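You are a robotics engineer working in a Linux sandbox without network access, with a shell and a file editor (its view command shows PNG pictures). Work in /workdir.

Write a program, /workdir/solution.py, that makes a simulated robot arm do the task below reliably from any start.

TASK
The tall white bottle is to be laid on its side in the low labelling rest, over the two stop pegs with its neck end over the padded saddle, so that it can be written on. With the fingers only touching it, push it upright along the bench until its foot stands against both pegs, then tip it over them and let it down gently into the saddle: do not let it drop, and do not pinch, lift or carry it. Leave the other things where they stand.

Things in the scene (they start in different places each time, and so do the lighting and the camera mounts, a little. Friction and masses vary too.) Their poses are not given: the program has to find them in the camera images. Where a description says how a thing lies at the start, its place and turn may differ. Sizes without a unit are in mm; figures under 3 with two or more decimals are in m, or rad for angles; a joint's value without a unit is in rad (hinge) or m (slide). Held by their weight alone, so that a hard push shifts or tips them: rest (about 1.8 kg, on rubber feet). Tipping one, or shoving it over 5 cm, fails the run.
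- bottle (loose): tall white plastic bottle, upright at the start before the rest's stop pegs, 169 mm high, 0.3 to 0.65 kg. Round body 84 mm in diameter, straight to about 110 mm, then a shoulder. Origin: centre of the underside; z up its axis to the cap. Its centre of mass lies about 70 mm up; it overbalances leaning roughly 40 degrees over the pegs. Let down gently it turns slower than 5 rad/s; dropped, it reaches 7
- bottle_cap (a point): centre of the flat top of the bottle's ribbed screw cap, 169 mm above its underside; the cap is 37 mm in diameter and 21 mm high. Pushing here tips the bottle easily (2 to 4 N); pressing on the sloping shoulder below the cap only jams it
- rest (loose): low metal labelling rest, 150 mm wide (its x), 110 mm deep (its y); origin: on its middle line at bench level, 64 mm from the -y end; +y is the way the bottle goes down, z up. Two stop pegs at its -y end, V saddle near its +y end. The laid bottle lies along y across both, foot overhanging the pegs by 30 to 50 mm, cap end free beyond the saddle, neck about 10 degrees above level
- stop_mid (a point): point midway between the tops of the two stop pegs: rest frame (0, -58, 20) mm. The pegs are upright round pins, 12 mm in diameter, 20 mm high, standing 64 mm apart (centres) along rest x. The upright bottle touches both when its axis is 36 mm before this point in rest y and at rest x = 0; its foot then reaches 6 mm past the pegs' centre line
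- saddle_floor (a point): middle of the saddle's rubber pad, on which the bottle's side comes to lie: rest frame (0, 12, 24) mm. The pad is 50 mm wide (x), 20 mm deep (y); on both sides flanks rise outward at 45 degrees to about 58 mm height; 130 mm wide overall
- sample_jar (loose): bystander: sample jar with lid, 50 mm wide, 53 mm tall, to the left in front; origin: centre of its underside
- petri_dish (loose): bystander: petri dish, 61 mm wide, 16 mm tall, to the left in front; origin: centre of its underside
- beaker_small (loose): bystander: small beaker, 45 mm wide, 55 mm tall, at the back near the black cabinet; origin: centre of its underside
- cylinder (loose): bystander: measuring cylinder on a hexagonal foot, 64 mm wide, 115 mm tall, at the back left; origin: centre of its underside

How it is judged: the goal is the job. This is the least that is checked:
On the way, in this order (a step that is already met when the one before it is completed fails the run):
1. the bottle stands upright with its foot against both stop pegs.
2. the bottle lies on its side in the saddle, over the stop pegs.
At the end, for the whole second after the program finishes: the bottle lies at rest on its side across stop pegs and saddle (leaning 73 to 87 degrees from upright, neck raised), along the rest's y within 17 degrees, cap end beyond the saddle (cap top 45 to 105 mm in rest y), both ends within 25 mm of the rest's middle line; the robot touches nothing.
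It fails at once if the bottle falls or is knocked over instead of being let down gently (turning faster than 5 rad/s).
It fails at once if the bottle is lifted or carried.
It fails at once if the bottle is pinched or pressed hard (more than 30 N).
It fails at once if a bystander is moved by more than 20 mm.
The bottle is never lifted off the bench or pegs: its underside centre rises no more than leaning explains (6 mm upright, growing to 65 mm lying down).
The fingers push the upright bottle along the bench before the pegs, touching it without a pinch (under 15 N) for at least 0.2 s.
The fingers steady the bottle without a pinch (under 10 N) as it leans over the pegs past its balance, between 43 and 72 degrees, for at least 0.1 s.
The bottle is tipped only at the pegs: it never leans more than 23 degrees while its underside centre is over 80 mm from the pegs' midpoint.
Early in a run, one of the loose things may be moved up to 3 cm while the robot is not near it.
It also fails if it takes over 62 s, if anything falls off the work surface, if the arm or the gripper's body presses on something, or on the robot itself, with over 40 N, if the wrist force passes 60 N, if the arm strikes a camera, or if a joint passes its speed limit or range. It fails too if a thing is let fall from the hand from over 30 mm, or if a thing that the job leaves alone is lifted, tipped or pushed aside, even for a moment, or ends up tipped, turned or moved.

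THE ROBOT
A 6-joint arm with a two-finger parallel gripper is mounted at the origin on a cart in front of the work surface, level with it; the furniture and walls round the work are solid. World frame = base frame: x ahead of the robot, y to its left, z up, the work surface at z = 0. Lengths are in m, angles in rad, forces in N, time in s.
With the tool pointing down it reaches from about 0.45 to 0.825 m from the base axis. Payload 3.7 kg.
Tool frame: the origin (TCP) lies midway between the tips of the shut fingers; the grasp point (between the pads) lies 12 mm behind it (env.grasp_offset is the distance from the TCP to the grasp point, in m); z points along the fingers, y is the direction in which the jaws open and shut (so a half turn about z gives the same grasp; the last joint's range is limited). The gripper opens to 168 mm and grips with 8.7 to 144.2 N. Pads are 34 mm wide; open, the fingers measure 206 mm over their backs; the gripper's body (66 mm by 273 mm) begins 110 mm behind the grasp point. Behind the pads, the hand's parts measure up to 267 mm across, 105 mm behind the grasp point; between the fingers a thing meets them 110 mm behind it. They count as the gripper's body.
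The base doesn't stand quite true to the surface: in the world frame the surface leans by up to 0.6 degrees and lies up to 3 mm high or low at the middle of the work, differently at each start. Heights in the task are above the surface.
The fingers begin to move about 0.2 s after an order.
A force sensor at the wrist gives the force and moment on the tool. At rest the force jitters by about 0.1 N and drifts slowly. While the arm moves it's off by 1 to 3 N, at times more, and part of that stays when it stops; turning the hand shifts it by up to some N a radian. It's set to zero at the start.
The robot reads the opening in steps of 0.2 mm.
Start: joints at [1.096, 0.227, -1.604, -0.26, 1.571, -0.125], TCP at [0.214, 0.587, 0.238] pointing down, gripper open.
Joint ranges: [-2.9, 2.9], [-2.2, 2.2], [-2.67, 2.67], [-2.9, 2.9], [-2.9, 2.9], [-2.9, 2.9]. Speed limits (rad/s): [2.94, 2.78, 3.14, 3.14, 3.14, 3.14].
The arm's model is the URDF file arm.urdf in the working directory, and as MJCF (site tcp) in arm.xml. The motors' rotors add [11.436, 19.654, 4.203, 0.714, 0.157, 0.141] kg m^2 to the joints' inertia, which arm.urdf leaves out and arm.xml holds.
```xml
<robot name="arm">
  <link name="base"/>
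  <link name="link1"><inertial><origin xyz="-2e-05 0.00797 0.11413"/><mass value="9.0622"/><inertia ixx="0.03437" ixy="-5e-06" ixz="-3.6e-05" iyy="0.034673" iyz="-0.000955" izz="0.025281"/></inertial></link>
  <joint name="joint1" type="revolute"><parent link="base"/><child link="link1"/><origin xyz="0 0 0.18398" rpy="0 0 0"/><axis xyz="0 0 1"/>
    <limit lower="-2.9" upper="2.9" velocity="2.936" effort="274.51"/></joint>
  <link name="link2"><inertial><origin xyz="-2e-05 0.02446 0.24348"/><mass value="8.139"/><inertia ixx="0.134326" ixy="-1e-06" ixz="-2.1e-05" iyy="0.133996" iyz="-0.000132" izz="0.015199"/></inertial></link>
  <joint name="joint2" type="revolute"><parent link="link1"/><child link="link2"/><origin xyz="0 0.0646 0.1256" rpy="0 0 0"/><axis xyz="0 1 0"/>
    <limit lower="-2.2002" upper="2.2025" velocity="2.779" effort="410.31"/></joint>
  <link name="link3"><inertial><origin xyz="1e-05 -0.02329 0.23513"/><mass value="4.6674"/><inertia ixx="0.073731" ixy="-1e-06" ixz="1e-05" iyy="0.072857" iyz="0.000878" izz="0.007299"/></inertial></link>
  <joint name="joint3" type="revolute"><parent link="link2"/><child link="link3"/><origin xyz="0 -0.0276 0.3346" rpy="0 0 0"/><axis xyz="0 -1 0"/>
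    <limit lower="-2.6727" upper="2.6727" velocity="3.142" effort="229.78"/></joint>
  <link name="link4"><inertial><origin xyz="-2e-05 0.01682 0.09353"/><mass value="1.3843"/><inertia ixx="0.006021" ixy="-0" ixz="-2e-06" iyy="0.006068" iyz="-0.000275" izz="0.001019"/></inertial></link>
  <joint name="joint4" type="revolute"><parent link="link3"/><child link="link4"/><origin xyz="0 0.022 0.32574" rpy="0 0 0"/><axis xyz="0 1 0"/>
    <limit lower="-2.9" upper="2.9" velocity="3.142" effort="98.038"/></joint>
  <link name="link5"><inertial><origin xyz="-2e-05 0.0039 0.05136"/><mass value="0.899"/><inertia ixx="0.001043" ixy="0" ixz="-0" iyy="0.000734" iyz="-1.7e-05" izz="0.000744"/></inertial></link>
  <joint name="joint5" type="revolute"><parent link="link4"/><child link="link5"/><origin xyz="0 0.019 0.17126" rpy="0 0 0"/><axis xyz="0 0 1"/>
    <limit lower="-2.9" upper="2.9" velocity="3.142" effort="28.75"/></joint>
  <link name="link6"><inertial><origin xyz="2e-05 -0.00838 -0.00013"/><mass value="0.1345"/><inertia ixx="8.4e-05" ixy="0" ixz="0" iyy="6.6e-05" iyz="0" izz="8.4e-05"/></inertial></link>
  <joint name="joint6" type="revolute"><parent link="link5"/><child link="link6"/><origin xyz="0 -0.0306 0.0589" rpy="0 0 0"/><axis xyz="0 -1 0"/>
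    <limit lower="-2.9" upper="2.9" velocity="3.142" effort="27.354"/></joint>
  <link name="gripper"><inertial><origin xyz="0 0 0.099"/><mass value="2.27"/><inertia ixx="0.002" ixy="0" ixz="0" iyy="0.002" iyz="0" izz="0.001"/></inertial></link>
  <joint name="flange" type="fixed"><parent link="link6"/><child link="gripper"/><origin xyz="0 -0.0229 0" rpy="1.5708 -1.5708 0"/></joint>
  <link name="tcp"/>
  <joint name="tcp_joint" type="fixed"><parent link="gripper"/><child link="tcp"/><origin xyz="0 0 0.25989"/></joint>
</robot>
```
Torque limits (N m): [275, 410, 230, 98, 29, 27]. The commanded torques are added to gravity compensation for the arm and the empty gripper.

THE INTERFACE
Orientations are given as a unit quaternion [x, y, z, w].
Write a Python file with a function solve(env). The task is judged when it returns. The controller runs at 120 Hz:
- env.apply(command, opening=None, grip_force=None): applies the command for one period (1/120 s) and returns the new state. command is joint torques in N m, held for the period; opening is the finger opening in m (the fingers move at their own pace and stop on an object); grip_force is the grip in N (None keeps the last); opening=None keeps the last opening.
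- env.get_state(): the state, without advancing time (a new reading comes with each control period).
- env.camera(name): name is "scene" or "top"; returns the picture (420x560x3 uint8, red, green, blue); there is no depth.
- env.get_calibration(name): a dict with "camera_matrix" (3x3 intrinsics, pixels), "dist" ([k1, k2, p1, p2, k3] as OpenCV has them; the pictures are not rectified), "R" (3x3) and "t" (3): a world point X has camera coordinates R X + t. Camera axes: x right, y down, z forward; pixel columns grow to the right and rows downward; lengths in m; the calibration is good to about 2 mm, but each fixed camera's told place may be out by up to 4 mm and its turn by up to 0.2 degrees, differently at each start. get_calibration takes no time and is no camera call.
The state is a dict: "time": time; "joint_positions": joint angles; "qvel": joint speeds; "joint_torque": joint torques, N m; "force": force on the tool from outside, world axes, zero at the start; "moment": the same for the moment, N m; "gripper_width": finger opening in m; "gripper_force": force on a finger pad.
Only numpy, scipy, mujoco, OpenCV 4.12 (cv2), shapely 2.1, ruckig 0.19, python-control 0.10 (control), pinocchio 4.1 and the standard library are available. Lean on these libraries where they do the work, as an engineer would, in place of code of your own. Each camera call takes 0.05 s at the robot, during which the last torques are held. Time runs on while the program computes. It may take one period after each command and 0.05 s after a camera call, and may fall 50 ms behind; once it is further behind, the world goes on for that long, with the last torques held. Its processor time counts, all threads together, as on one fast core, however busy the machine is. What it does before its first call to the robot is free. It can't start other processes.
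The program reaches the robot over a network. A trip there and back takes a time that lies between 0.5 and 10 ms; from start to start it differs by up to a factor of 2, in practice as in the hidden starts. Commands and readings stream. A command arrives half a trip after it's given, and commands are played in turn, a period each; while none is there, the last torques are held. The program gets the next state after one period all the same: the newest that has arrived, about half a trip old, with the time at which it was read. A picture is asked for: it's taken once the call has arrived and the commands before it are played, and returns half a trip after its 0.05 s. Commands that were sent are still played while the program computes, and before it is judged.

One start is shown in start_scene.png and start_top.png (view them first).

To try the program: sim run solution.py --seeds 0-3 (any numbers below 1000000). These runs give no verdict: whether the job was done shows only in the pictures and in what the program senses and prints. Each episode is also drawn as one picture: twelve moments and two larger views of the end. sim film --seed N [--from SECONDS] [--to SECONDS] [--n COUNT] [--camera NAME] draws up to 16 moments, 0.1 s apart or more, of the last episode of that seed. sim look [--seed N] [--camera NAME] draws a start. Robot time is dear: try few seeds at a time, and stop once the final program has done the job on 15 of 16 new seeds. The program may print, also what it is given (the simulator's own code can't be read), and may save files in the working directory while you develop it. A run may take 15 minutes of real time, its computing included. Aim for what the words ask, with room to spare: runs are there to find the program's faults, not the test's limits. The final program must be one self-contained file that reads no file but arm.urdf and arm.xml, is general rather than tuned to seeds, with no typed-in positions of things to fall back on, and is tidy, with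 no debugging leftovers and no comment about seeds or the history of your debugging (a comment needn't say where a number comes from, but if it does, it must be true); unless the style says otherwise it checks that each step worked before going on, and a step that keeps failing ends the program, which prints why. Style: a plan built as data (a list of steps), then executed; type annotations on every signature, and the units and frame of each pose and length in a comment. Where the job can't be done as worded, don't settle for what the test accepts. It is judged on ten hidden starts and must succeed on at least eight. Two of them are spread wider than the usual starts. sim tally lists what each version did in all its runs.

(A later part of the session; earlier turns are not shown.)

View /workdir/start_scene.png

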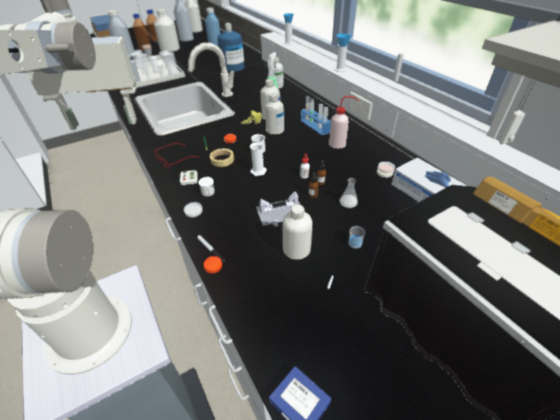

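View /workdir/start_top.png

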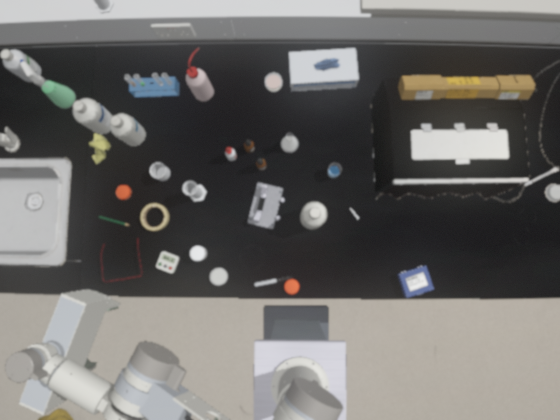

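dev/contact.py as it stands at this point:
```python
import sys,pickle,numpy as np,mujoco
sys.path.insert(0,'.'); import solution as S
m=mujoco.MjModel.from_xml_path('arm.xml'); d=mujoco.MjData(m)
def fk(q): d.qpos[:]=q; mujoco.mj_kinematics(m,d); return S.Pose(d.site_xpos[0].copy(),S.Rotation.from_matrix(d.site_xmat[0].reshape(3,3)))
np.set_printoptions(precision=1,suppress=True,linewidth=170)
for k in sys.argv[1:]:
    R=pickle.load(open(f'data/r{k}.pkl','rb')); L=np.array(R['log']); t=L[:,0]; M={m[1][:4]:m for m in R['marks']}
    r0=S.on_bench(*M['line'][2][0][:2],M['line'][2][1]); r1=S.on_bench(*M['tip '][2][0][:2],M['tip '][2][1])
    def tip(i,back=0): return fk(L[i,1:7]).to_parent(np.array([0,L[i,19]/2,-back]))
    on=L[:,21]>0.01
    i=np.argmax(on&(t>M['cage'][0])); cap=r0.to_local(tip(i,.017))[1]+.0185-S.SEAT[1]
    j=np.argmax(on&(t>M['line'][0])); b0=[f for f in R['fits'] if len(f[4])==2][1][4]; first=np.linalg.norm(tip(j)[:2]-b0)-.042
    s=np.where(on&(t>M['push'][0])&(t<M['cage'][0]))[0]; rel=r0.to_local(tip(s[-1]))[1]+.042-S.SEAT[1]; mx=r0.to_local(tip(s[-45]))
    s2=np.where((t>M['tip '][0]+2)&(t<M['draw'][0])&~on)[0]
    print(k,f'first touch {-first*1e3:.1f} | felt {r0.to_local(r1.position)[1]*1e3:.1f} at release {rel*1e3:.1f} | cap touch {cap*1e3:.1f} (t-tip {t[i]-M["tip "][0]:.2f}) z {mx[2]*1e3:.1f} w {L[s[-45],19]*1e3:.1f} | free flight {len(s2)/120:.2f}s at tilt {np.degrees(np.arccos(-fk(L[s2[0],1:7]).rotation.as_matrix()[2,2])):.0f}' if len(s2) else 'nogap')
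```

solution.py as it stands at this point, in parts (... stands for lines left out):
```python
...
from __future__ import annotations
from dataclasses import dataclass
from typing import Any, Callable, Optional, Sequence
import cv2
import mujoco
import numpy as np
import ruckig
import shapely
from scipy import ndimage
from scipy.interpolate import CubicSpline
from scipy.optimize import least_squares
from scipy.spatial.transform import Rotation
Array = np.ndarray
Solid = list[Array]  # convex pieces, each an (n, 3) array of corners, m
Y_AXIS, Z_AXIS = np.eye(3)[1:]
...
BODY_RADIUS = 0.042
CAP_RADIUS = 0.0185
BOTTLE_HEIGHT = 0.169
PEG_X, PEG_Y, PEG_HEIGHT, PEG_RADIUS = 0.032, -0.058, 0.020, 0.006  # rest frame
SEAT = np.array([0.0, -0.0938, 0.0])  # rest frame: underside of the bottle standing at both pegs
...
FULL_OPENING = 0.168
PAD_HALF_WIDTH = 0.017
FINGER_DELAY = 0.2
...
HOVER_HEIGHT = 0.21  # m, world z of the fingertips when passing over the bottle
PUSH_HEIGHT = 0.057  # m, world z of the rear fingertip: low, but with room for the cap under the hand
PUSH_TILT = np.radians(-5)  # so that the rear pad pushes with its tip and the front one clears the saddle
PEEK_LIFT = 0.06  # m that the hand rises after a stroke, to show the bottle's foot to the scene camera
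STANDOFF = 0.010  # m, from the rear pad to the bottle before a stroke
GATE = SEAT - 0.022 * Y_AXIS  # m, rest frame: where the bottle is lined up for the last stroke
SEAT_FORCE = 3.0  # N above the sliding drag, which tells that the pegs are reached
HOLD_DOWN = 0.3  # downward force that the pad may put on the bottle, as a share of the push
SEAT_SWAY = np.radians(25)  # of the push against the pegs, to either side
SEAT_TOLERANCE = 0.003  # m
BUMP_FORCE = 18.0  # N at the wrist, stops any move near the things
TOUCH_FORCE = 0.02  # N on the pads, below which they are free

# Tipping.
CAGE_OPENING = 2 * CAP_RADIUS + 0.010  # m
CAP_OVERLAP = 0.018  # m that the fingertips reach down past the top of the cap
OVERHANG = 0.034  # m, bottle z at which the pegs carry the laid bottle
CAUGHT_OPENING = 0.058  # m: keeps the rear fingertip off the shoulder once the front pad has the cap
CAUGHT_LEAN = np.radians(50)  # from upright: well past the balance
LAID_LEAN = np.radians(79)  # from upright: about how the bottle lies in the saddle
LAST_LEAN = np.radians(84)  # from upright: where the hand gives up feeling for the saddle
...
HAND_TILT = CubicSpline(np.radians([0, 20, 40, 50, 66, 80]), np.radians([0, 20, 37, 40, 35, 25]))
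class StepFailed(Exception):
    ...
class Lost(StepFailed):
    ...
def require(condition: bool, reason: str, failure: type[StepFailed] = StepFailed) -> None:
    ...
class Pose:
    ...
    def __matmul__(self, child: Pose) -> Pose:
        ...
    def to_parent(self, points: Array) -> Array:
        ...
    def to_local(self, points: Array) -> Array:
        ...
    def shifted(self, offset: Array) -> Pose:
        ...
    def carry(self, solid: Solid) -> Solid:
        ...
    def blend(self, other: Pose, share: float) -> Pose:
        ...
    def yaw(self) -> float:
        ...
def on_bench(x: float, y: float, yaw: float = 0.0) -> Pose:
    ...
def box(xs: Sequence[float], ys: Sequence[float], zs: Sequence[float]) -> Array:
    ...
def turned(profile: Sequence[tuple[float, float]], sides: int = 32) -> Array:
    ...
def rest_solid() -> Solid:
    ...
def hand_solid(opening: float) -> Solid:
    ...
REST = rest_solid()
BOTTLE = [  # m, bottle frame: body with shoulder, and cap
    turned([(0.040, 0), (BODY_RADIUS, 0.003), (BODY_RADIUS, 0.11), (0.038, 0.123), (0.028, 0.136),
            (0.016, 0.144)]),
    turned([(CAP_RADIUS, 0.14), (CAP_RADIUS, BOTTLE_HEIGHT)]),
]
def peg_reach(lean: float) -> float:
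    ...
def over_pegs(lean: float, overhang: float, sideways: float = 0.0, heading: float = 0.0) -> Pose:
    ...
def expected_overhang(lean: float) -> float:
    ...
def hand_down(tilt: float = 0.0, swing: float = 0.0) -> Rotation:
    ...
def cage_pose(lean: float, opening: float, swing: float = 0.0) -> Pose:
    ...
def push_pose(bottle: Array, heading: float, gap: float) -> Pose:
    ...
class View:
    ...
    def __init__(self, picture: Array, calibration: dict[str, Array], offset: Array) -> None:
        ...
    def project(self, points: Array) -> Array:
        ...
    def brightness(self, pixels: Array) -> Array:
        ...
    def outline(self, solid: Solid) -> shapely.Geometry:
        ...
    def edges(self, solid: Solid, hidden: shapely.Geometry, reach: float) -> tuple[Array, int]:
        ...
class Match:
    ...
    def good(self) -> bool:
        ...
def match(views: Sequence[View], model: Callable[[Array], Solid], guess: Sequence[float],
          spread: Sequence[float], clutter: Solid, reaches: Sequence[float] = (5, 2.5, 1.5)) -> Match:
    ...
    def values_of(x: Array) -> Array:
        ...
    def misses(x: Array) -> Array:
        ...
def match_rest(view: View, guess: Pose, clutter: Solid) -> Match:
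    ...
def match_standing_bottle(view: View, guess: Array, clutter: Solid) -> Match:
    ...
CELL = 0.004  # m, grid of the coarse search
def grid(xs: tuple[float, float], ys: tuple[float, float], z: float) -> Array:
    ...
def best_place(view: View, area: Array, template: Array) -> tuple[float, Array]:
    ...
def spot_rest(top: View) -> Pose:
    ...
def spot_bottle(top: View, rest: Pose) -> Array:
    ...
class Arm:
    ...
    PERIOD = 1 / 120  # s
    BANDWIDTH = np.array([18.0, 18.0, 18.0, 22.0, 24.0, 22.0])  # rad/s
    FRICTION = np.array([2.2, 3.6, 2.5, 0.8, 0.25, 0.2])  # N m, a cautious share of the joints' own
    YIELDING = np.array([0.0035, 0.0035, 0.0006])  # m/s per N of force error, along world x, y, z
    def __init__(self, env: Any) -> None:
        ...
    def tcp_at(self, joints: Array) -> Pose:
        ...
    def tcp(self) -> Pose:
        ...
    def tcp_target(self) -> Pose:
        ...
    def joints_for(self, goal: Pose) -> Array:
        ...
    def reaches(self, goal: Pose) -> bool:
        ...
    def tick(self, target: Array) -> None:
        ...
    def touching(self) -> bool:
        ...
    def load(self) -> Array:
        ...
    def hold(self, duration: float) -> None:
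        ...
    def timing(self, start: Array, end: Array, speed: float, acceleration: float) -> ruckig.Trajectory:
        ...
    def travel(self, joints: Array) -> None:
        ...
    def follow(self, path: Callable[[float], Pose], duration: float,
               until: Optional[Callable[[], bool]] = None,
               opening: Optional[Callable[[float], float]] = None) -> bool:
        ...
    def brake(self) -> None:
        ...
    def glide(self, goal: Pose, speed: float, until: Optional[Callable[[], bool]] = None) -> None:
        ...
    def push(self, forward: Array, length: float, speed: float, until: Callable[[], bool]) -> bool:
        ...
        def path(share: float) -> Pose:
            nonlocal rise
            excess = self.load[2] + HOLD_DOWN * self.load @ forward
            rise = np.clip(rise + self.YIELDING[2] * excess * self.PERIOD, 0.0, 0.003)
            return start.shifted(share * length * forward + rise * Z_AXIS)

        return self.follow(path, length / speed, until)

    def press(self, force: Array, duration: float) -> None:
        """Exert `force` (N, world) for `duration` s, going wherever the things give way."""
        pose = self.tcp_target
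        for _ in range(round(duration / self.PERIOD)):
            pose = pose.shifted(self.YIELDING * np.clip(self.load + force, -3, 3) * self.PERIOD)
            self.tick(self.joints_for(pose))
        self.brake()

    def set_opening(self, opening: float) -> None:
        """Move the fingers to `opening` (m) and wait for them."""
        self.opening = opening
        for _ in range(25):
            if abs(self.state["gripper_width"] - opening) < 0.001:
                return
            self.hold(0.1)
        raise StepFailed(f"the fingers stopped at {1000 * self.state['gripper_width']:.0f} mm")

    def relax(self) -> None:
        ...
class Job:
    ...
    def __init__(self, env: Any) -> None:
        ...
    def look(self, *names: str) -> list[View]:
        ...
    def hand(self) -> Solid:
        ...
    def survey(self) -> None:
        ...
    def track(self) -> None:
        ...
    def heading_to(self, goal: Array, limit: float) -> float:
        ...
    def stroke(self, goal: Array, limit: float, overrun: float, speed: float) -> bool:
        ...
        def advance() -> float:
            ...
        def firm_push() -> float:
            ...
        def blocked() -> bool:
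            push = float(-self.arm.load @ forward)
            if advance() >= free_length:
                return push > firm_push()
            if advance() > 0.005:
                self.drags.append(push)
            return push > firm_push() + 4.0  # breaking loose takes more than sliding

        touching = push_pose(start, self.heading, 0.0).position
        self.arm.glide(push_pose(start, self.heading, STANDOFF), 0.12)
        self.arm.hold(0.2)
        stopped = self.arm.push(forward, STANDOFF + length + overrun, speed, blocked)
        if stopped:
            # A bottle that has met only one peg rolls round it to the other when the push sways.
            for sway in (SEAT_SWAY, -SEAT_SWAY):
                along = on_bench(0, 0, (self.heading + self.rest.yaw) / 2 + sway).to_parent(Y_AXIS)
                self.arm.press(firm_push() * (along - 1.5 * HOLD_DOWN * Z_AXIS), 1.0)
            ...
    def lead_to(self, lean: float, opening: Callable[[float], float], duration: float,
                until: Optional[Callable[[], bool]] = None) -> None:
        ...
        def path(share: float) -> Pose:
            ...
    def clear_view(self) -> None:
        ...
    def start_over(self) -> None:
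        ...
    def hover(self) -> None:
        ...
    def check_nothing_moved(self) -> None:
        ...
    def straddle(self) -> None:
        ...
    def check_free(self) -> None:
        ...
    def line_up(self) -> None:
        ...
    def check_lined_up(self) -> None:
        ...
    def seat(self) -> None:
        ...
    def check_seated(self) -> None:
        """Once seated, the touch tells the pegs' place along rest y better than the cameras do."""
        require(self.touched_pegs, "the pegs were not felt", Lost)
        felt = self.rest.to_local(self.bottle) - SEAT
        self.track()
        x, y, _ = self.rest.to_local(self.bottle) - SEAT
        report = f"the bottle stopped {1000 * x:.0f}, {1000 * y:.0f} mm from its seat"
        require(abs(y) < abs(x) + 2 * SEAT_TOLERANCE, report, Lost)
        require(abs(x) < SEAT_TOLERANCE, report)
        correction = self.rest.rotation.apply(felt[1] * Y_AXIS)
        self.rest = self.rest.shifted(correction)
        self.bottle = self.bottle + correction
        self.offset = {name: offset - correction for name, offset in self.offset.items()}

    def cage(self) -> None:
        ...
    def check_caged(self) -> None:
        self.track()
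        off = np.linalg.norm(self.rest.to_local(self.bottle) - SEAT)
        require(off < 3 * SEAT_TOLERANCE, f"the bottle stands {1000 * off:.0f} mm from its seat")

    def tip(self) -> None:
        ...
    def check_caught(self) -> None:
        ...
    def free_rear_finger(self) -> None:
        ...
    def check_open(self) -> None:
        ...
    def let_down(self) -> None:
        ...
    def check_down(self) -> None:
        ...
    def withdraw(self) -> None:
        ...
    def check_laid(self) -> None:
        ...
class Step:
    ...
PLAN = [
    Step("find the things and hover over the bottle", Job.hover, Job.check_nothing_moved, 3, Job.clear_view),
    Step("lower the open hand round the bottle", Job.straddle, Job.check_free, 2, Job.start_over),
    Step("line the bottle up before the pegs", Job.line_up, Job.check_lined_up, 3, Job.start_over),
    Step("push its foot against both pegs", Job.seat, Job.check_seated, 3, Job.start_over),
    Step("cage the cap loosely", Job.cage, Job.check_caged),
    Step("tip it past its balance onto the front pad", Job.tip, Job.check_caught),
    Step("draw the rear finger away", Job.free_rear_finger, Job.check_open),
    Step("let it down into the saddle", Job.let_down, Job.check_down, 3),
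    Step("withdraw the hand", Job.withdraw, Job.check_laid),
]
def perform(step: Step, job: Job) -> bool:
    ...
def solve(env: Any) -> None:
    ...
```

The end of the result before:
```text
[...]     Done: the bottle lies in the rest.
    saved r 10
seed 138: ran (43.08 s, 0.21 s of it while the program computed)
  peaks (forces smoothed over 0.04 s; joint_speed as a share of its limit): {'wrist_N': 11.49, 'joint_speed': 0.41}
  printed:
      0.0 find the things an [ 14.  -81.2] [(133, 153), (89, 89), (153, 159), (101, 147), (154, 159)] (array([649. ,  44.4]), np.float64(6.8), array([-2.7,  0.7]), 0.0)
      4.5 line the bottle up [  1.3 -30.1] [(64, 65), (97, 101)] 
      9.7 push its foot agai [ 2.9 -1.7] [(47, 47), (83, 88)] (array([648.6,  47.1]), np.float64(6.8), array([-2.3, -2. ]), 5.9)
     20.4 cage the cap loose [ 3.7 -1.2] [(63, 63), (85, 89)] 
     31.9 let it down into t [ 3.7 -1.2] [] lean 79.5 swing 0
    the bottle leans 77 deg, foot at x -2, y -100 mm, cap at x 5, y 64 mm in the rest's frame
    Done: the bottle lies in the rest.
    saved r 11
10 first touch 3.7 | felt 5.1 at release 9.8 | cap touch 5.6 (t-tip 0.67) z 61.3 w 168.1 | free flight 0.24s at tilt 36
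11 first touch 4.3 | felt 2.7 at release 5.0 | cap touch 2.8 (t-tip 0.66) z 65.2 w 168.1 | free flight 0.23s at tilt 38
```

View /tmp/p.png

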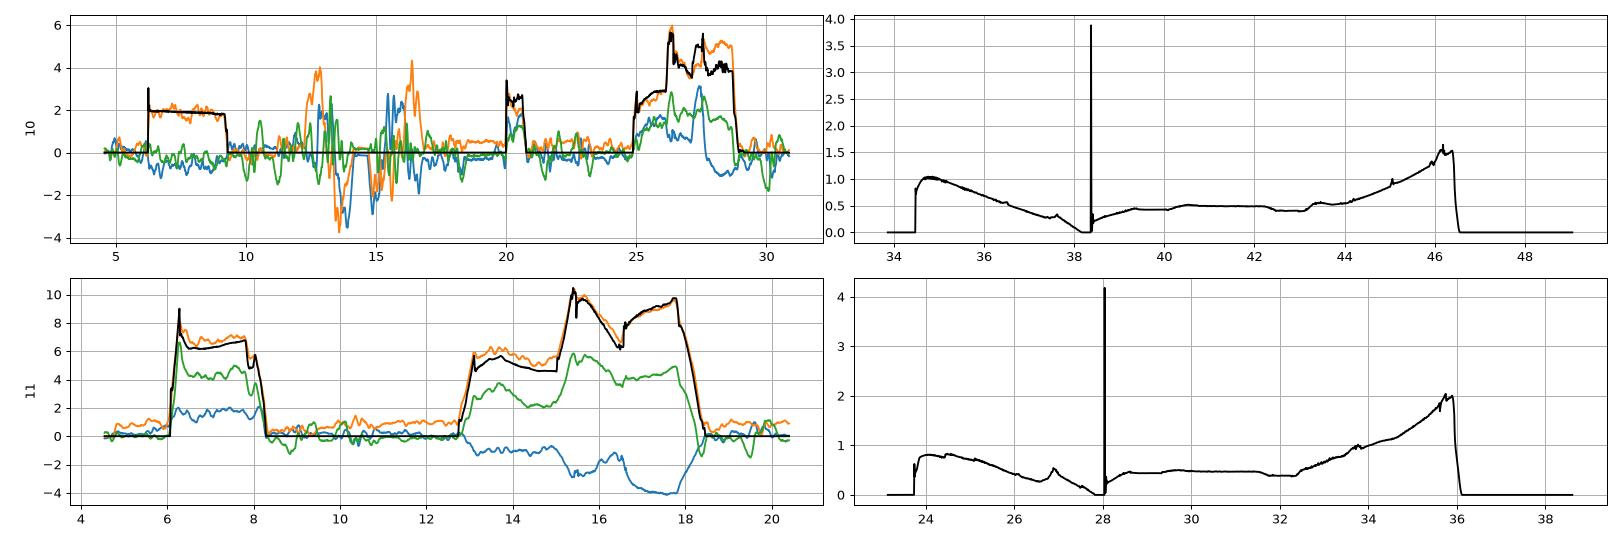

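```bash
cd /workdir; python - <<'E'
s=open('solution.py').read()
def rep(a,b):
    global s
    assert s.count(a)==1,(s.count(a),a); s=s.replace(a,b)
a=s.index("    def press("); b=s.index("    def set_opening")
s=s[:a]+'''    def press(self, force: Array, travel: float) -> None:
        """Go wherever the things give way until they resist `force` (N, world), for at most
        `travel` m or 2 s."""
        start, shift = self.tcp_target, np.zeros(3)
        for _ in range(round(2.0 / self.PERIOD)):
            error = self.load + force
            if np.linalg.norm(error[:2]) < 0.6 or np.linalg.norm(shift) > travel:
                break
            shift += self.YIELDING * np.clip(error, -4, 4) * self.PERIOD
            self.tick(self.joints_for(start.shifted(shift)))
        self.brake()

'''+s[b:]
rep("HOLD_DOWN * Z_AXIS), 1.0)","HOLD_DOWN * Z_AXIS), 0.016)")
rep("SEAT_TOLERANCE = 0.003","SEAT_TOLERANCE = 0.0025")
rep("abs(y) < abs(x) + 2 * SEAT_TOLERANCE","abs(y) < abs(x) + 0.006")
rep("off < 3 * SEAT_TOLERANCE","off < 0.008")
open('solution.py','w').write(s)
E
cat solution.py dev/tail.py dev/faultC.py > dev/fault.py; sim run dev/fault.py --seeds 138 | grep -v -e 'draw the' -e 'tip it' -e 'lower the' -e '^1 run' -e drawn; python dev/contact.py 12; sed -n 1,85p solution.py; echo ......; sed -n '/^class Arm/,$p' solution.py
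```

```text
seed 138: ran (42.64 s, 0.21 s of it while the program computed)
  peaks (forces smoothed over 0.04 s; joint_speed as a share of its limit): {'wrist_N': 11.49, 'joint_speed': 0.41}
  printed:
      0.0 find the things an [ 14.  -81.2] [(133, 153), (89, 89), (153, 159), (101, 147), (154, 159)] (array([649. ,  44.4]), np.float64(6.8), array([-2.7,  0.7]), 0.0)
      4.5 line the bottle up [  1.3 -30.1] [(64, 65), (97, 101)] 
      9.7 push its foot agai [0.4 0.3] [(45, 45), (82, 86)] (array([648.4,  48.9]), np.float64(6.8), array([-2.1, -3.8]), 5.9)
     20.1 cage the cap loose [1.2 1.1] [(62, 62), (85, 89)] 
     31.6 let it down into t [1.2 1.1] [] lean 78.8 swing 0
    the bottle leans 77 deg, foot at x -1, y -100 mm, cap at x 3, y 64 mm in the rest's frame
    Done: the bottle lies in the rest.
    saved r 12
12 first touch 4.3 | felt 4.6 at release 7.8 | cap touch 4.8 (t-tip 0.67) z 65.1 w 168.1 | free flight 0.24s at tilt 38
"""Lay the tall white bottle in the labelling rest, with the fingers only touching it.

The open hand straddles the bottle and slides it to the pegs with its rear pad. The fingers then
form a loose cage round the cap: the rear pad tips the bottle, the front pad receives it past its
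balance and lowers it into the saddle. Only one pad touches the bottle at any time.

Units: m, rad, N, s; px in pictures. Frames:
  world   the robot's base: x ahead, y to the left, z up, bench at z = 0
  rest    origin on the rest's middle line at bench level, +y the way the bottle goes down, z up
  bottle  origin at the centre of the underside, z up its axis
  tool    origin at the TCP, z along the fingers, y along the jaws' travel
"""
from __future__ import annotations

from dataclasses import dataclass
from typing import Any, Callable, Optional, Sequence

import cv2
import mujoco
import numpy as np
import ruckig
import shapely
from scipy import ndimage
from scipy.interpolate import CubicSpline
from scipy.optimize import least_squares
from scipy.spatial.transform import Rotation

Array = np.ndarray
Solid = list[Array]  # convex pieces, each an (n, 3) array of corners, m
Y_AXIS, Z_AXIS = np.eye(3)[1:]

# The things (m).
BODY_RADIUS = 0.042
CAP_RADIUS = 0.0185
BOTTLE_HEIGHT = 0.169
PEG_X, PEG_Y, PEG_HEIGHT, PEG_RADIUS = 0.032, -0.058, 0.020, 0.006  # rest frame
SEAT = np.array([0.0, -0.0938, 0.0])  # rest frame: underside of the bottle standing at both pegs

# The hand (m, s).
FULL_OPENING = 0.168
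PAD_HALF_WIDTH = 0.017
FINGER_DELAY = 0.2

# Pushing.
HOVER_HEIGHT = 0.21  # m, world z of the fingertips when passing over the bottle
PUSH_HEIGHT = 0.057  # m, world z of the rear fingertip: low, but with room for the cap under the hand
PUSH_TILT = np.radians(-5)  # so that the rear pad pushes with its tip and the front one clears the saddle
PEEK_LIFT = 0.06  # m that the hand rises after a stroke, to show the bottle's foot to the scene camera
STANDOFF = 0.010  # m, from the rear pad to the bottle before a stroke
GATE = SEAT - 0.022 * Y_AXIS  # m, rest frame: where the bottle is lined up for the last stroke
SEAT_FORCE = 3.0  # N above the sliding drag, which tells that the pegs are reached
HOLD_DOWN = 0.3  # downward force that the pad may put on the bottle, as a share of the push
SEAT_SWAY = np.radians(25)  # of the push against the pegs, to either side
SEAT_TOLERANCE = 0.0025  # m
BUMP_FORCE = 18.0  # N at the wrist, stops any move near the things
TOUCH_FORCE = 0.02  # N on the pads, below which they are free

# Tipping.
CAGE_OPENING = 2 * CAP_RADIUS + 0.010  # m
CAP_OVERLAP = 0.018  # m that the fingertips reach down past the top of the cap
OVERHANG = 0.034  # m, bottle z at which the pegs carry the laid bottle
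CAUGHT_OPENING = 0.058  # m: keeps the rear fingertip off the shoulder once the front pad has the cap
CAUGHT_LEAN = np.radians(50)  # from upright: well past the balance
LAID_LEAN = np.radians(79)  # from upright: about how the bottle lies in the saddle
LAST_LEAN = np.radians(84)  # from upright: where the hand gives up feeling for the saddle
# The hand leans with the bottle, then rights itself so that its body stays above the bystanders.
HAND_TILT = CubicSpline(np.radians([0, 20, 40, 50, 66, 80]), np.radians([0, 20, 37, 40, 35, 25]))


class StepFailed(Exception):
    """A step did not have its effect; the message says what was seen."""


class Lost(StepFailed):
    """The things are not where they were believed to be."""


def require(condition: bool, reason: str, failure: type[StepFailed] = StepFailed) -> None:
    if not condition:
        raise failure(reason)


# ---------------------------------------------------------------------------------- geometry


......
class Arm:
    """Computed-torque tracking of joint and TCP paths."""

    PERIOD = 1 / 120  # s
    BANDWIDTH = np.array([18.0, 18.0, 18.0, 22.0, 24.0, 22.0])  # rad/s
    FRICTION = np.array([2.2, 3.6, 2.5, 0.8, 0.25, 0.2])  # N m, a cautious share of the joints' own
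    YIELDING = np.array([0.0035, 0.0035, 0.0006])  # m/s per N of force error, along world x, y, z

    def __init__(self, env: Any) -> None:
        self.model = mujoco.MjModel.from_xml_path("arm.xml")
        self.model.opt.gravity[:] = 0  # the robot compensates gravity itself
        self.data = mujoco.MjData(self.model)
        self.env = env
        self.state = env.get_state()
        self.target = np.array(self.state["joint_positions"])  # rad
        self.target_speed = np.zeros(6)  # rad/s
        self.integral = np.zeros(6)  # rad/s^2
        self.opening = FULL_OPENING  # m, as ordered
        self.force = np.zeros(3)  # N, world: at the wrist, smoothed
        self.tare = np.zeros(3)  # N, world: the same when the hand was last known to be free
        self.pad_force = 0.0  # N, smoothed

    def tcp_at(self, joints: Array) -> Pose:
        self.data.qpos[:] = joints
        mujoco.mj_kinematics(self.model, self.data)
        return Pose(self.data.site("tcp").xpos.copy(),
                    Rotation.from_matrix(self.data.site("tcp").xmat.reshape(3, 3)))

    @property
    def tcp(self) -> Pose:
        """The measured TCP (world)."""
        return self.tcp_at(self.state["joint_positions"])

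    @property
    def tcp_target(self) -> Pose:
        """The commanded TCP (world)."""
        return self.tcp_at(self.target)

    def joints_for(self, goal: Pose) -> Array:
        """Joint angles (rad) for the TCP `goal` (world), by Newton's method from the target."""
        joints, jacobian = self.target.copy(), np.zeros((6, 6))
        for _ in range(60):
            pose = self.tcp_at(joints)
            error = np.r_[goal.position - pose.position, (goal.rotation * pose.rotation.inv()).as_rotvec()]
            if np.abs(error).max() < 1e-8:
                break
            mujoco.mj_comPos(self.model, self.data)
            mujoco.mj_jacSite(self.model, self.data, jacobian[:3], jacobian[3:], 0)
            step = np.linalg.solve(jacobian, error)
            joints += step / max(1.0, np.abs(step).max() / 0.2)
        in_range = np.all(np.abs(joints) < self.model.jnt_range[:, 1] - 0.05)
        require(in_range and np.abs(error).max() < 1e-4, f"{goal.position.round(3)} is out of reach")
        return joints

    def reaches(self, goal: Pose) -> bool:
        """Whether the TCP gets to `goal` (world) with the elbow still well bent."""
        try:
            return bool(self.joints_for(goal)[2] < -0.45)
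        except StepFailed:
            return False

    def tick(self, target: Array) -> None:
        """Drive the joints towards `target` (rad) for one period."""
        speed = (target - self.target) / self.PERIOD
        error = self.target - self.state["joint_positions"]
        self.integral += 4.0 * self.BANDWIDTH ** 2 * error * self.PERIOD
        self.data.qpos[:], self.data.qvel[:] = self.state["joint_positions"], speed
        self.data.qacc[:] = ((speed - self.target_speed) / self.PERIOD + self.BANDWIDTH ** 2 * error
                             + 1.6 * self.BANDWIDTH * (self.target_speed - self.state["qvel"]) + self.integral)
        mujoco.mj_inverse(self.model, self.data)
        torque = self.data.qfrc_inverse + self.FRICTION * np.tanh(speed / 0.005)
        self.target, self.target_speed = target, speed
        self.state = self.env.apply(torque, opening=self.opening)
        self.force += 0.15 * (self.state["force"] - self.force)
        self.pad_force += 0.15 * (self.state["gripper_force"] - self.pad_force)

    @property
    def touching(self) -> bool:
        return self.pad_force > TOUCH_FORCE

    @property
    def load(self) -> Array:
        """Force (N, world) that the things put on the hand."""
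        return self.force - self.tare

    def hold(self, duration: float) -> None:
        for _ in range(round(duration / self.PERIOD)):
            self.tick(self.target)

    def timing(self, start: Array, end: Array, speed: float, acceleration: float) -> ruckig.Trajectory:
        """A jerk-limited move from rest to rest."""
        count = len(start)
        request, trajectory = ruckig.InputParameter(count), ruckig.Trajectory(count)
        request.current_position, request.target_position = list(start), list(end)
        request.max_velocity, request.max_acceleration = [speed] * count, [acceleration] * count
        request.max_jerk = [6 * acceleration] * count
        request.synchronization = ruckig.Synchronization.Phase
        ruckig.Ruckig(count).calculate(request, trajectory)
        return trajectory

    def travel(self, joints: Array) -> None:
        """Move through free space to `joints` (rad)."""
        trajectory = self.timing(self.target, joints, 1.2, 2.0)
        for time in np.arange(0, trajectory.duration + self.PERIOD, self.PERIOD):
            self.tick(np.array(trajectory.at_time(time)[0]))

    def follow(self, path: Callable[[float], Pose], duration: float,
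               until: Optional[Callable[[], bool]] = None,
               opening: Optional[Callable[[float], float]] = None) -> bool:
        """Lead the TCP along `path` (share 0..1 -> world pose), taking `duration` s plus a short
        ramp. `opening` (share -> m) moves the fingers in step. Ends early, returning True, once
        `until` holds. A bump fails the step."""
        trajectory = self.timing(np.zeros(1), np.ones(1), 1 / duration, 4 / duration)
        if not self.touching:
            self.tare = self.force.copy()
        lead = FINGER_DELAY if opening else 0.0
        for time in np.arange(-lead, trajectory.duration + self.PERIOD, self.PERIOD):
            if opening:
                self.opening = opening(trajectory.at_time(max(time + lead, 0.0))[0][0])
            self.tick(self.joints_for(path(trajectory.at_time(max(time, 0.0))[0][0])))
            load = np.linalg.norm(self.load)
            if load > BUMP_FORCE or (until and until()):
                self.brake()
                require(load <= BUMP_FORCE, f"the hand met {load:.0f} N", Lost)
                return True
        return False

    def brake(self) -> None:
        for _ in range(12):
            self.tick(self.target + 0.7 * self.target_speed * self.PERIOD)

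    def glide(self, goal: Pose, speed: float, until: Optional[Callable[[], bool]] = None) -> None:
        """Move the TCP straight to `goal` (world) at `speed` m/s; see `follow`."""
        start = self.tcp_target
        turn = (goal.rotation * start.rotation.inv()).magnitude()
        duration = max(np.linalg.norm(goal.position - start.position) / speed, turn / 0.5, 0.25)
        self.follow(lambda share: start.blend(goal, share), duration, until)

    def push(self, forward: Array, length: float, speed: float, until: Callable[[], bool]) -> bool:
        """Advance `length` m along the level unit vector `forward` (world) at `speed` m/s; see
        `follow`. The hand gives way upwards by up to 3 mm, lest it wedge the bottle to the bench."""
        start, rise = self.tcp_target, 0.0

        def path(share: float) -> Pose:
            nonlocal rise
            excess = self.load[2] + HOLD_DOWN * self.load @ forward
            rise = np.clip(rise + self.YIELDING[2] * excess * self.PERIOD, 0.0, 0.003)
            return start.shifted(share * length * forward + rise * Z_AXIS)

        return self.follow(path, length / speed, until)

    def press(self, force: Array, travel: float) -> None:
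        """Go wherever the things give way until they resist `force` (N, world), for at most
        `travel` m or 2 s."""
        start, shift = self.tcp_target, np.zeros(3)
        for _ in range(round(2.0 / self.PERIOD)):
            error = self.load + force
            if np.linalg.norm(error[:2]) < 0.6 or np.linalg.norm(shift) > travel:
                break
            shift += self.YIELDING * np.clip(error, -4, 4) * self.PERIOD
            self.tick(self.joints_for(start.shifted(shift)))
        self.brake()

    def set_opening(self, opening: float) -> None:
        """Move the fingers to `opening` (m) and wait for them."""
        self.opening = opening
        for _ in range(25):
            if abs(self.state["gripper_width"] - opening) < 0.001:
                return
            self.hold(0.1)
        raise StepFailed(f"the fingers stopped at {1000 * self.state['gripper_width']:.0f} mm")

    def relax(self) -> None:
        """Come to a standstill and leave no torque on, so that the joints' friction holds the arm."""
        self.brake()
        self.hold(0.1)
        self.integral[:] = 0
        self.state = self.env.apply(np.zeros(6), opening=self.opening)


# ----------------------------------------------------------------------------------- the job


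class Job:
    """What is known of the scene, with the actions and checks that the plan is made of."""

    def __init__(self, env: Any) -> None:
        self.env = env
        self.arm = Arm(env)
        self.lookout = self.arm.target.copy()  # rad: the start leaves both cameras a clear view
        self.calibration = {name: env.get_calibration(name) for name in ("top", "scene")}
        self.offset = {name: np.zeros(3) for name in self.calibration}  # m, world; see View
        self.rest: Pose  # world
        self.bottle: Array  # m, world: centre of the standing bottle's underside
        self.heading = 0.0  # rad: the direction of the push, from world y
        self.drags: list[float] = []  # N, felt while the bottle slid freely
        self.touched_pegs = False
        self.swing = 0.0  # rad: the sideways lean of the hand while tipping
        self.lean = 0.0  # rad: the lean of the bottle that the hand's place goes with

    def look(self, *names: str) -> list[View]:
        self.arm.relax()
        return [View(self.env.camera(name), self.calibration[name], self.offset[name]) for name in names]

    def hand(self) -> Solid:
        """The hand where it is now (world)."""
        return self.arm.tcp.carry(hand_solid(self.arm.state["gripper_width"]))

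    def survey(self) -> None:
        """Find the rest and the bottle afresh, splitting the difference between the cameras."""
        self.offset = {name: np.zeros(3) for name in self.calibration}
        top, scene = self.look("top", "scene")
        from_top = match_rest(top, spot_rest(top), [])
        require(from_top.good, "the top camera does not find the rest")
        rest = on_bench(*from_top.values)
        bottle = match_standing_bottle(top, spot_bottle(top, rest), rest.carry(REST))
        require(bottle.good, "the top camera does not find the bottle standing before the pegs")
        from_scene = match_rest(scene, rest, on_bench(*bottle.values).carry(BOTTLE))
        require(from_scene.good, "the scene camera does not confirm the rest")

        self.rest = on_bench(*(from_top.values + from_scene.values) / 2)
        self.offset["top"] = rest.position - self.rest.position
        self.offset["scene"] = -self.offset["top"]
        self.bottle = np.r_[bottle.values, 0.0] - self.offset["top"]

    def track(self) -> None:
        """Look under the hand: correct the standing bottle's place, and make sure that the rest
        (if enough of it shows) has stayed in its own."""
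        scene, = self.look("scene")
        bottle = match_standing_bottle(scene, self.bottle, self.hand() + self.rest.carry(REST))
        require(bottle.good, "the bottle is not standing where it should", Lost)
        self.bottle = np.r_[bottle.values, 0.0]
        rest = match_rest(scene, self.rest, self.hand() + on_bench(*bottle.values).carry(BOTTLE))
        shift = np.linalg.norm(on_bench(*rest.values).to_parent(SEAT) - self.rest.to_parent(SEAT))
        require(rest.tried < 45 or (rest.good and shift < 0.004), "the rest has been moved", Lost)

    def heading_to(self, goal: Array, limit: float) -> float:
        """Push direction (rad from world y) to `goal` (m, rest frame), within `limit` rad of rest y."""
        x, y, _ = goal - self.rest.to_local(self.bottle)
        return self.rest.yaw + float(np.clip(np.arctan2(-x, max(y, 0.01)), -limit, limit))

    def stroke(self, goal: Array, limit: float, overrun: float, speed: float) -> bool:
        """Push the bottle at `speed` m/s towards `goal` (m, rest frame) and up to `overrun` m past
        it, then step back and up. True if something stopped the bottle on the way."""
        self.heading = self.heading_to(goal, limit)
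        forward = on_bench(0, 0, self.heading).to_parent(Y_AXIS)
        start = self.bottle
        length = max(float((self.rest.to_parent(goal) - start) @ forward), 0.0)
        free_length = float((self.rest.to_parent(SEAT) - start) @ forward) - 0.010

        def advance() -> float:
            """How far (m) the rear pad has come past the bottle's first place."""
            return float((self.arm.tcp.position - touching) @ forward)

        def firm_push() -> float:
            """A push (N) that only the pegs can resist."""
            return SEAT_FORCE + (np.median(self.drags) if len(self.drags) > 20 else 4.0)

        def blocked() -> bool:
            push = float(-self.arm.load @ forward)
            if advance() >= free_length:
                return push > firm_push()
            if advance() > 0.005:
                self.drags.append(push)
            return push > firm_push() + 4.0  # breaking loose takes more than sliding

        touching = push_pose(start, self.heading, 0.0).position
        self.arm.glide(push_pose(start, self.heading, STANDOFF), 0.12)
        self.arm.hold(0.2)
        stopped = self.arm.push(forward, STANDOFF + length + overrun, speed, blocked)
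        if stopped:
            # A bottle that has met only one peg rolls round it to the other when the push sways.
            for sway in (SEAT_SWAY, -SEAT_SWAY):
                along = on_bench(0, 0, (self.heading + self.rest.yaw) / 2 + sway).to_parent(Y_AXIS)
                self.arm.press(firm_push() * (along - 1.5 * HOLD_DOWN * Z_AXIS), 0.016)
            # It may have rocked forward, so its true place is where the pad lets go of it.
            self.arm.glide(self.arm.tcp_target.shifted(-0.02 * forward), 0.012,
                           until=lambda: self.arm.state["gripper_force"] < TOUCH_FORCE)
        self.bottle = start + max(advance(), 0.0) * forward
        behind = push_pose(self.bottle, self.heading, STANDOFF)
        self.arm.glide(behind, 0.05)
        self.arm.glide(behind.shifted(PEEK_LIFT * Z_AXIS), 0.12)
        return stopped

    def lead_to(self, lean: float, opening: Callable[[float], float], duration: float,
                until: Optional[Callable[[], bool]] = None) -> None:
        """Take the hand along the cap's arc to `lean` rad; see `Arm.follow`."""
        start = self.lean

        def path(share: float) -> Pose:
            self.lean = start + share * (lean - start)
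            return self.rest @ cage_pose(self.lean, opening(share), self.swing)

        self.arm.follow(path, duration, until, opening)

    def clear_view(self) -> None:
        """Go straight up to above the bottle, then back to the lookout."""
        pose = self.arm.tcp_target
        rise = HOVER_HEIGHT - np.vstack(pose.carry(hand_solid(FULL_OPENING)))[:, 2].min()
        self.arm.glide(pose.shifted(max(rise, 0.0) * Z_AXIS), 0.12)
        self.arm.travel(self.lookout)

    def start_over(self) -> None:
        """Find the things again and return to pushing."""
        self.clear_view()
        self.hover()
        self.straddle()

    # Each action is followed by the check that it worked.

    def hover(self) -> None:
        self.survey()
        self.heading = self.heading_to(GATE, np.radians(45))
        above = push_pose(self.bottle, self.heading, STANDOFF).shifted((HOVER_HEIGHT - PUSH_HEIGHT) * Z_AXIS)
        self.arm.travel(self.arm.joints_for(above))

    def check_nothing_moved(self) -> None:
        surveyed = self.bottle
        self.track()
        require(np.linalg.norm(self.bottle - surveyed) < 0.006, "the bottle has been moved", Lost)

    def straddle(self) -> None:
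        self.arm.glide(push_pose(self.bottle, self.heading, STANDOFF), 0.12)

    def check_free(self) -> None:
        require(not self.arm.touching, "a finger rests against something", Lost)

    def line_up(self) -> None:
        self.stroke(GATE, np.radians(45), 0.0, 0.035)

    def check_lined_up(self) -> None:
        self.track()
        x, y, _ = SEAT - self.rest.to_local(self.bottle)
        require(y < 0.045 and abs(x) < 0.015, f"the bottle is {1000 * x:.0f}, {1000 * y:.0f} mm from the pegs")

    def seat(self) -> None:
        self.touched_pegs = self.stroke(SEAT, np.radians(30), 0.022, 0.012)

    def check_seated(self) -> None:
        """Once seated, the touch tells the pegs' place along rest y better than the cameras do."""
        require(self.touched_pegs, "the pegs were not felt", Lost)
        felt = self.rest.to_local(self.bottle) - SEAT
        self.track()
        x, y, _ = self.rest.to_local(self.bottle) - SEAT
        report = f"the bottle stopped {1000 * x:.0f}, {1000 * y:.0f} mm from its seat"
        require(abs(y) < abs(x) + 0.006, report, Lost)
        require(abs(x) < SEAT_TOLERANCE, report)
        correction = self.rest.rotation.apply(felt[1] * Y_AXIS)
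        self.rest = self.rest.shifted(correction)
        self.bottle = self.bottle + correction
        self.offset = {name: offset - correction for name, offset in self.offset.items()}

    def cage(self) -> None:
        swings = [swing for swing in np.radians([0, 8, 16, 24])
                  if self.arm.reaches(self.rest @ cage_pose(CAUGHT_LEAN, CAGE_OPENING, swing))]
        require(bool(swings), "the arm could not follow the cap that far out")
        self.swing = swings[0]
        self.arm.glide(self.rest @ cage_pose(0.0, CAGE_OPENING), 0.08)
        self.arm.set_opening(CAGE_OPENING)

    def check_caged(self) -> None:
        self.track()
        off = np.linalg.norm(self.rest.to_local(self.bottle) - SEAT)
        require(off < 0.008, f"the bottle stands {1000 * off:.0f} mm from its seat")

    def tip(self) -> None:
        widening = CAUGHT_OPENING - CAGE_OPENING  # m, during the last 15 % of the way
        self.lead_to(CAUGHT_LEAN, lambda share: CAGE_OPENING + widening * max(0, (share - 0.85) / 0.15) ** 2, 5.0)

    def check_caught(self) -> None:
        self.arm.hold(0.3)
        require(self.arm.touching, "the cap does not rest on the front pad")

    def free_rear_finger(self) -> None:
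        self.lead_to(CAUGHT_LEAN, lambda share: CAUGHT_OPENING + share * (FULL_OPENING - CAUGHT_OPENING), 2.2)

    def check_open(self) -> None:
        self.arm.set_opening(FULL_OPENING)
        require(self.arm.touching, "the cap has left the front pad")

    def let_down(self) -> None:
        self.lead_to(LAST_LEAN, lambda _: FULL_OPENING, 4.5, until=lambda: not self.arm.touching)

    def check_down(self) -> None:
        self.arm.hold(0.3)
        require(not self.arm.touching, "the cap still rests on the front pad")
        require(self.lean > np.radians(66), f"the pad lost the cap at {np.degrees(self.lean):.0f} deg")

    def withdraw(self) -> None:
        self.arm.glide(self.arm.tcp_target.shifted(self.rest.rotation.apply(0.015 * Y_AXIS)), 0.02)
        self.clear_view()

    def check_laid(self) -> None:
        seen = match(self.look("top", "scene"), lambda v: (self.rest @ over_pegs(*v)).carry(BOTTLE),
                     (LAID_LEAN, OVERHANG, 0.0, 0.0), (0.1, 0.01, 0.002, 0.05), self.rest.carry(REST))
        require(seen.good, "the bottle is not seen lying on the pegs")
        lean, bottle = np.degrees(seen.values[0]), over_pegs(*seen.values)
        foot, cap = 1000 * bottle.position, 1000 * bottle.to_parent(BOTTLE_HEIGHT * Z_AXIS)  # mm, rest frame
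        report = (f"the bottle leans {lean:.0f} deg, foot at x {foot[0]:.0f}, y {foot[1]:.0f} mm, "
                  f"cap at x {cap[0]:.0f}, y {cap[1]:.0f} mm in the rest's frame")
        require(73 < lean < 87 and 45 < cap[1] < 105 and max(abs(foot[0]), abs(cap[0])) < 25, report)
        print(report)


@dataclass(frozen=True)
class Step:
    name: str
    action: Callable[[Job], None]
    check: Callable[[Job], None]
    tries: int = 1
    when_lost: Optional[Callable[[Job], None]] = None  # done before the next try after a `Lost`


PLAN = [
    Step("find the things and hover over the bottle", Job.hover, Job.check_nothing_moved, 3, Job.clear_view),
    Step("lower the open hand round the bottle", Job.straddle, Job.check_free, 2, Job.start_over),
    Step("line the bottle up before the pegs", Job.line_up, Job.check_lined_up, 3, Job.start_over),
    Step("push its foot against both pegs", Job.seat, Job.check_seated, 3, Job.start_over),
    Step("cage the cap loosely", Job.cage, Job.check_caged),
    Step("tip it past its balance onto the front pad", Job.tip, Job.check_caught),
    Step("draw the rear finger away", Job.free_rear_finger, Job.check_open),
    Step("let it down into the saddle", Job.let_down, Job.check_down, 3),
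    Step("withdraw the hand", Job.withdraw, Job.check_laid),
]


def perform(step: Step, job: Job) -> bool:
    """Try the step until its check passes; False if it keeps failing."""
    lost = False
    for attempt in range(1, step.tries + 1):
        try:
            if lost and step.when_lost:
                step.when_lost(job)
            lost = False
            step.action(job)
            step.check(job)
            return True
        except StepFailed as failure:
            print(f"'{step.name}', try {attempt} of {step.tries}: {failure}")
            lost = lost or isinstance(failure, Lost)
    return False


def solve(env: Any) -> None:
    cv2.setNumThreads(1)
    job = Job(env)
    for step in PLAN:
        if not perform(step, job):
            print(f"Stopped: could not {step.name}.")
            break
    else:
        print("Done: the bottle lies in the rest.")
    job.arm.relax()
```

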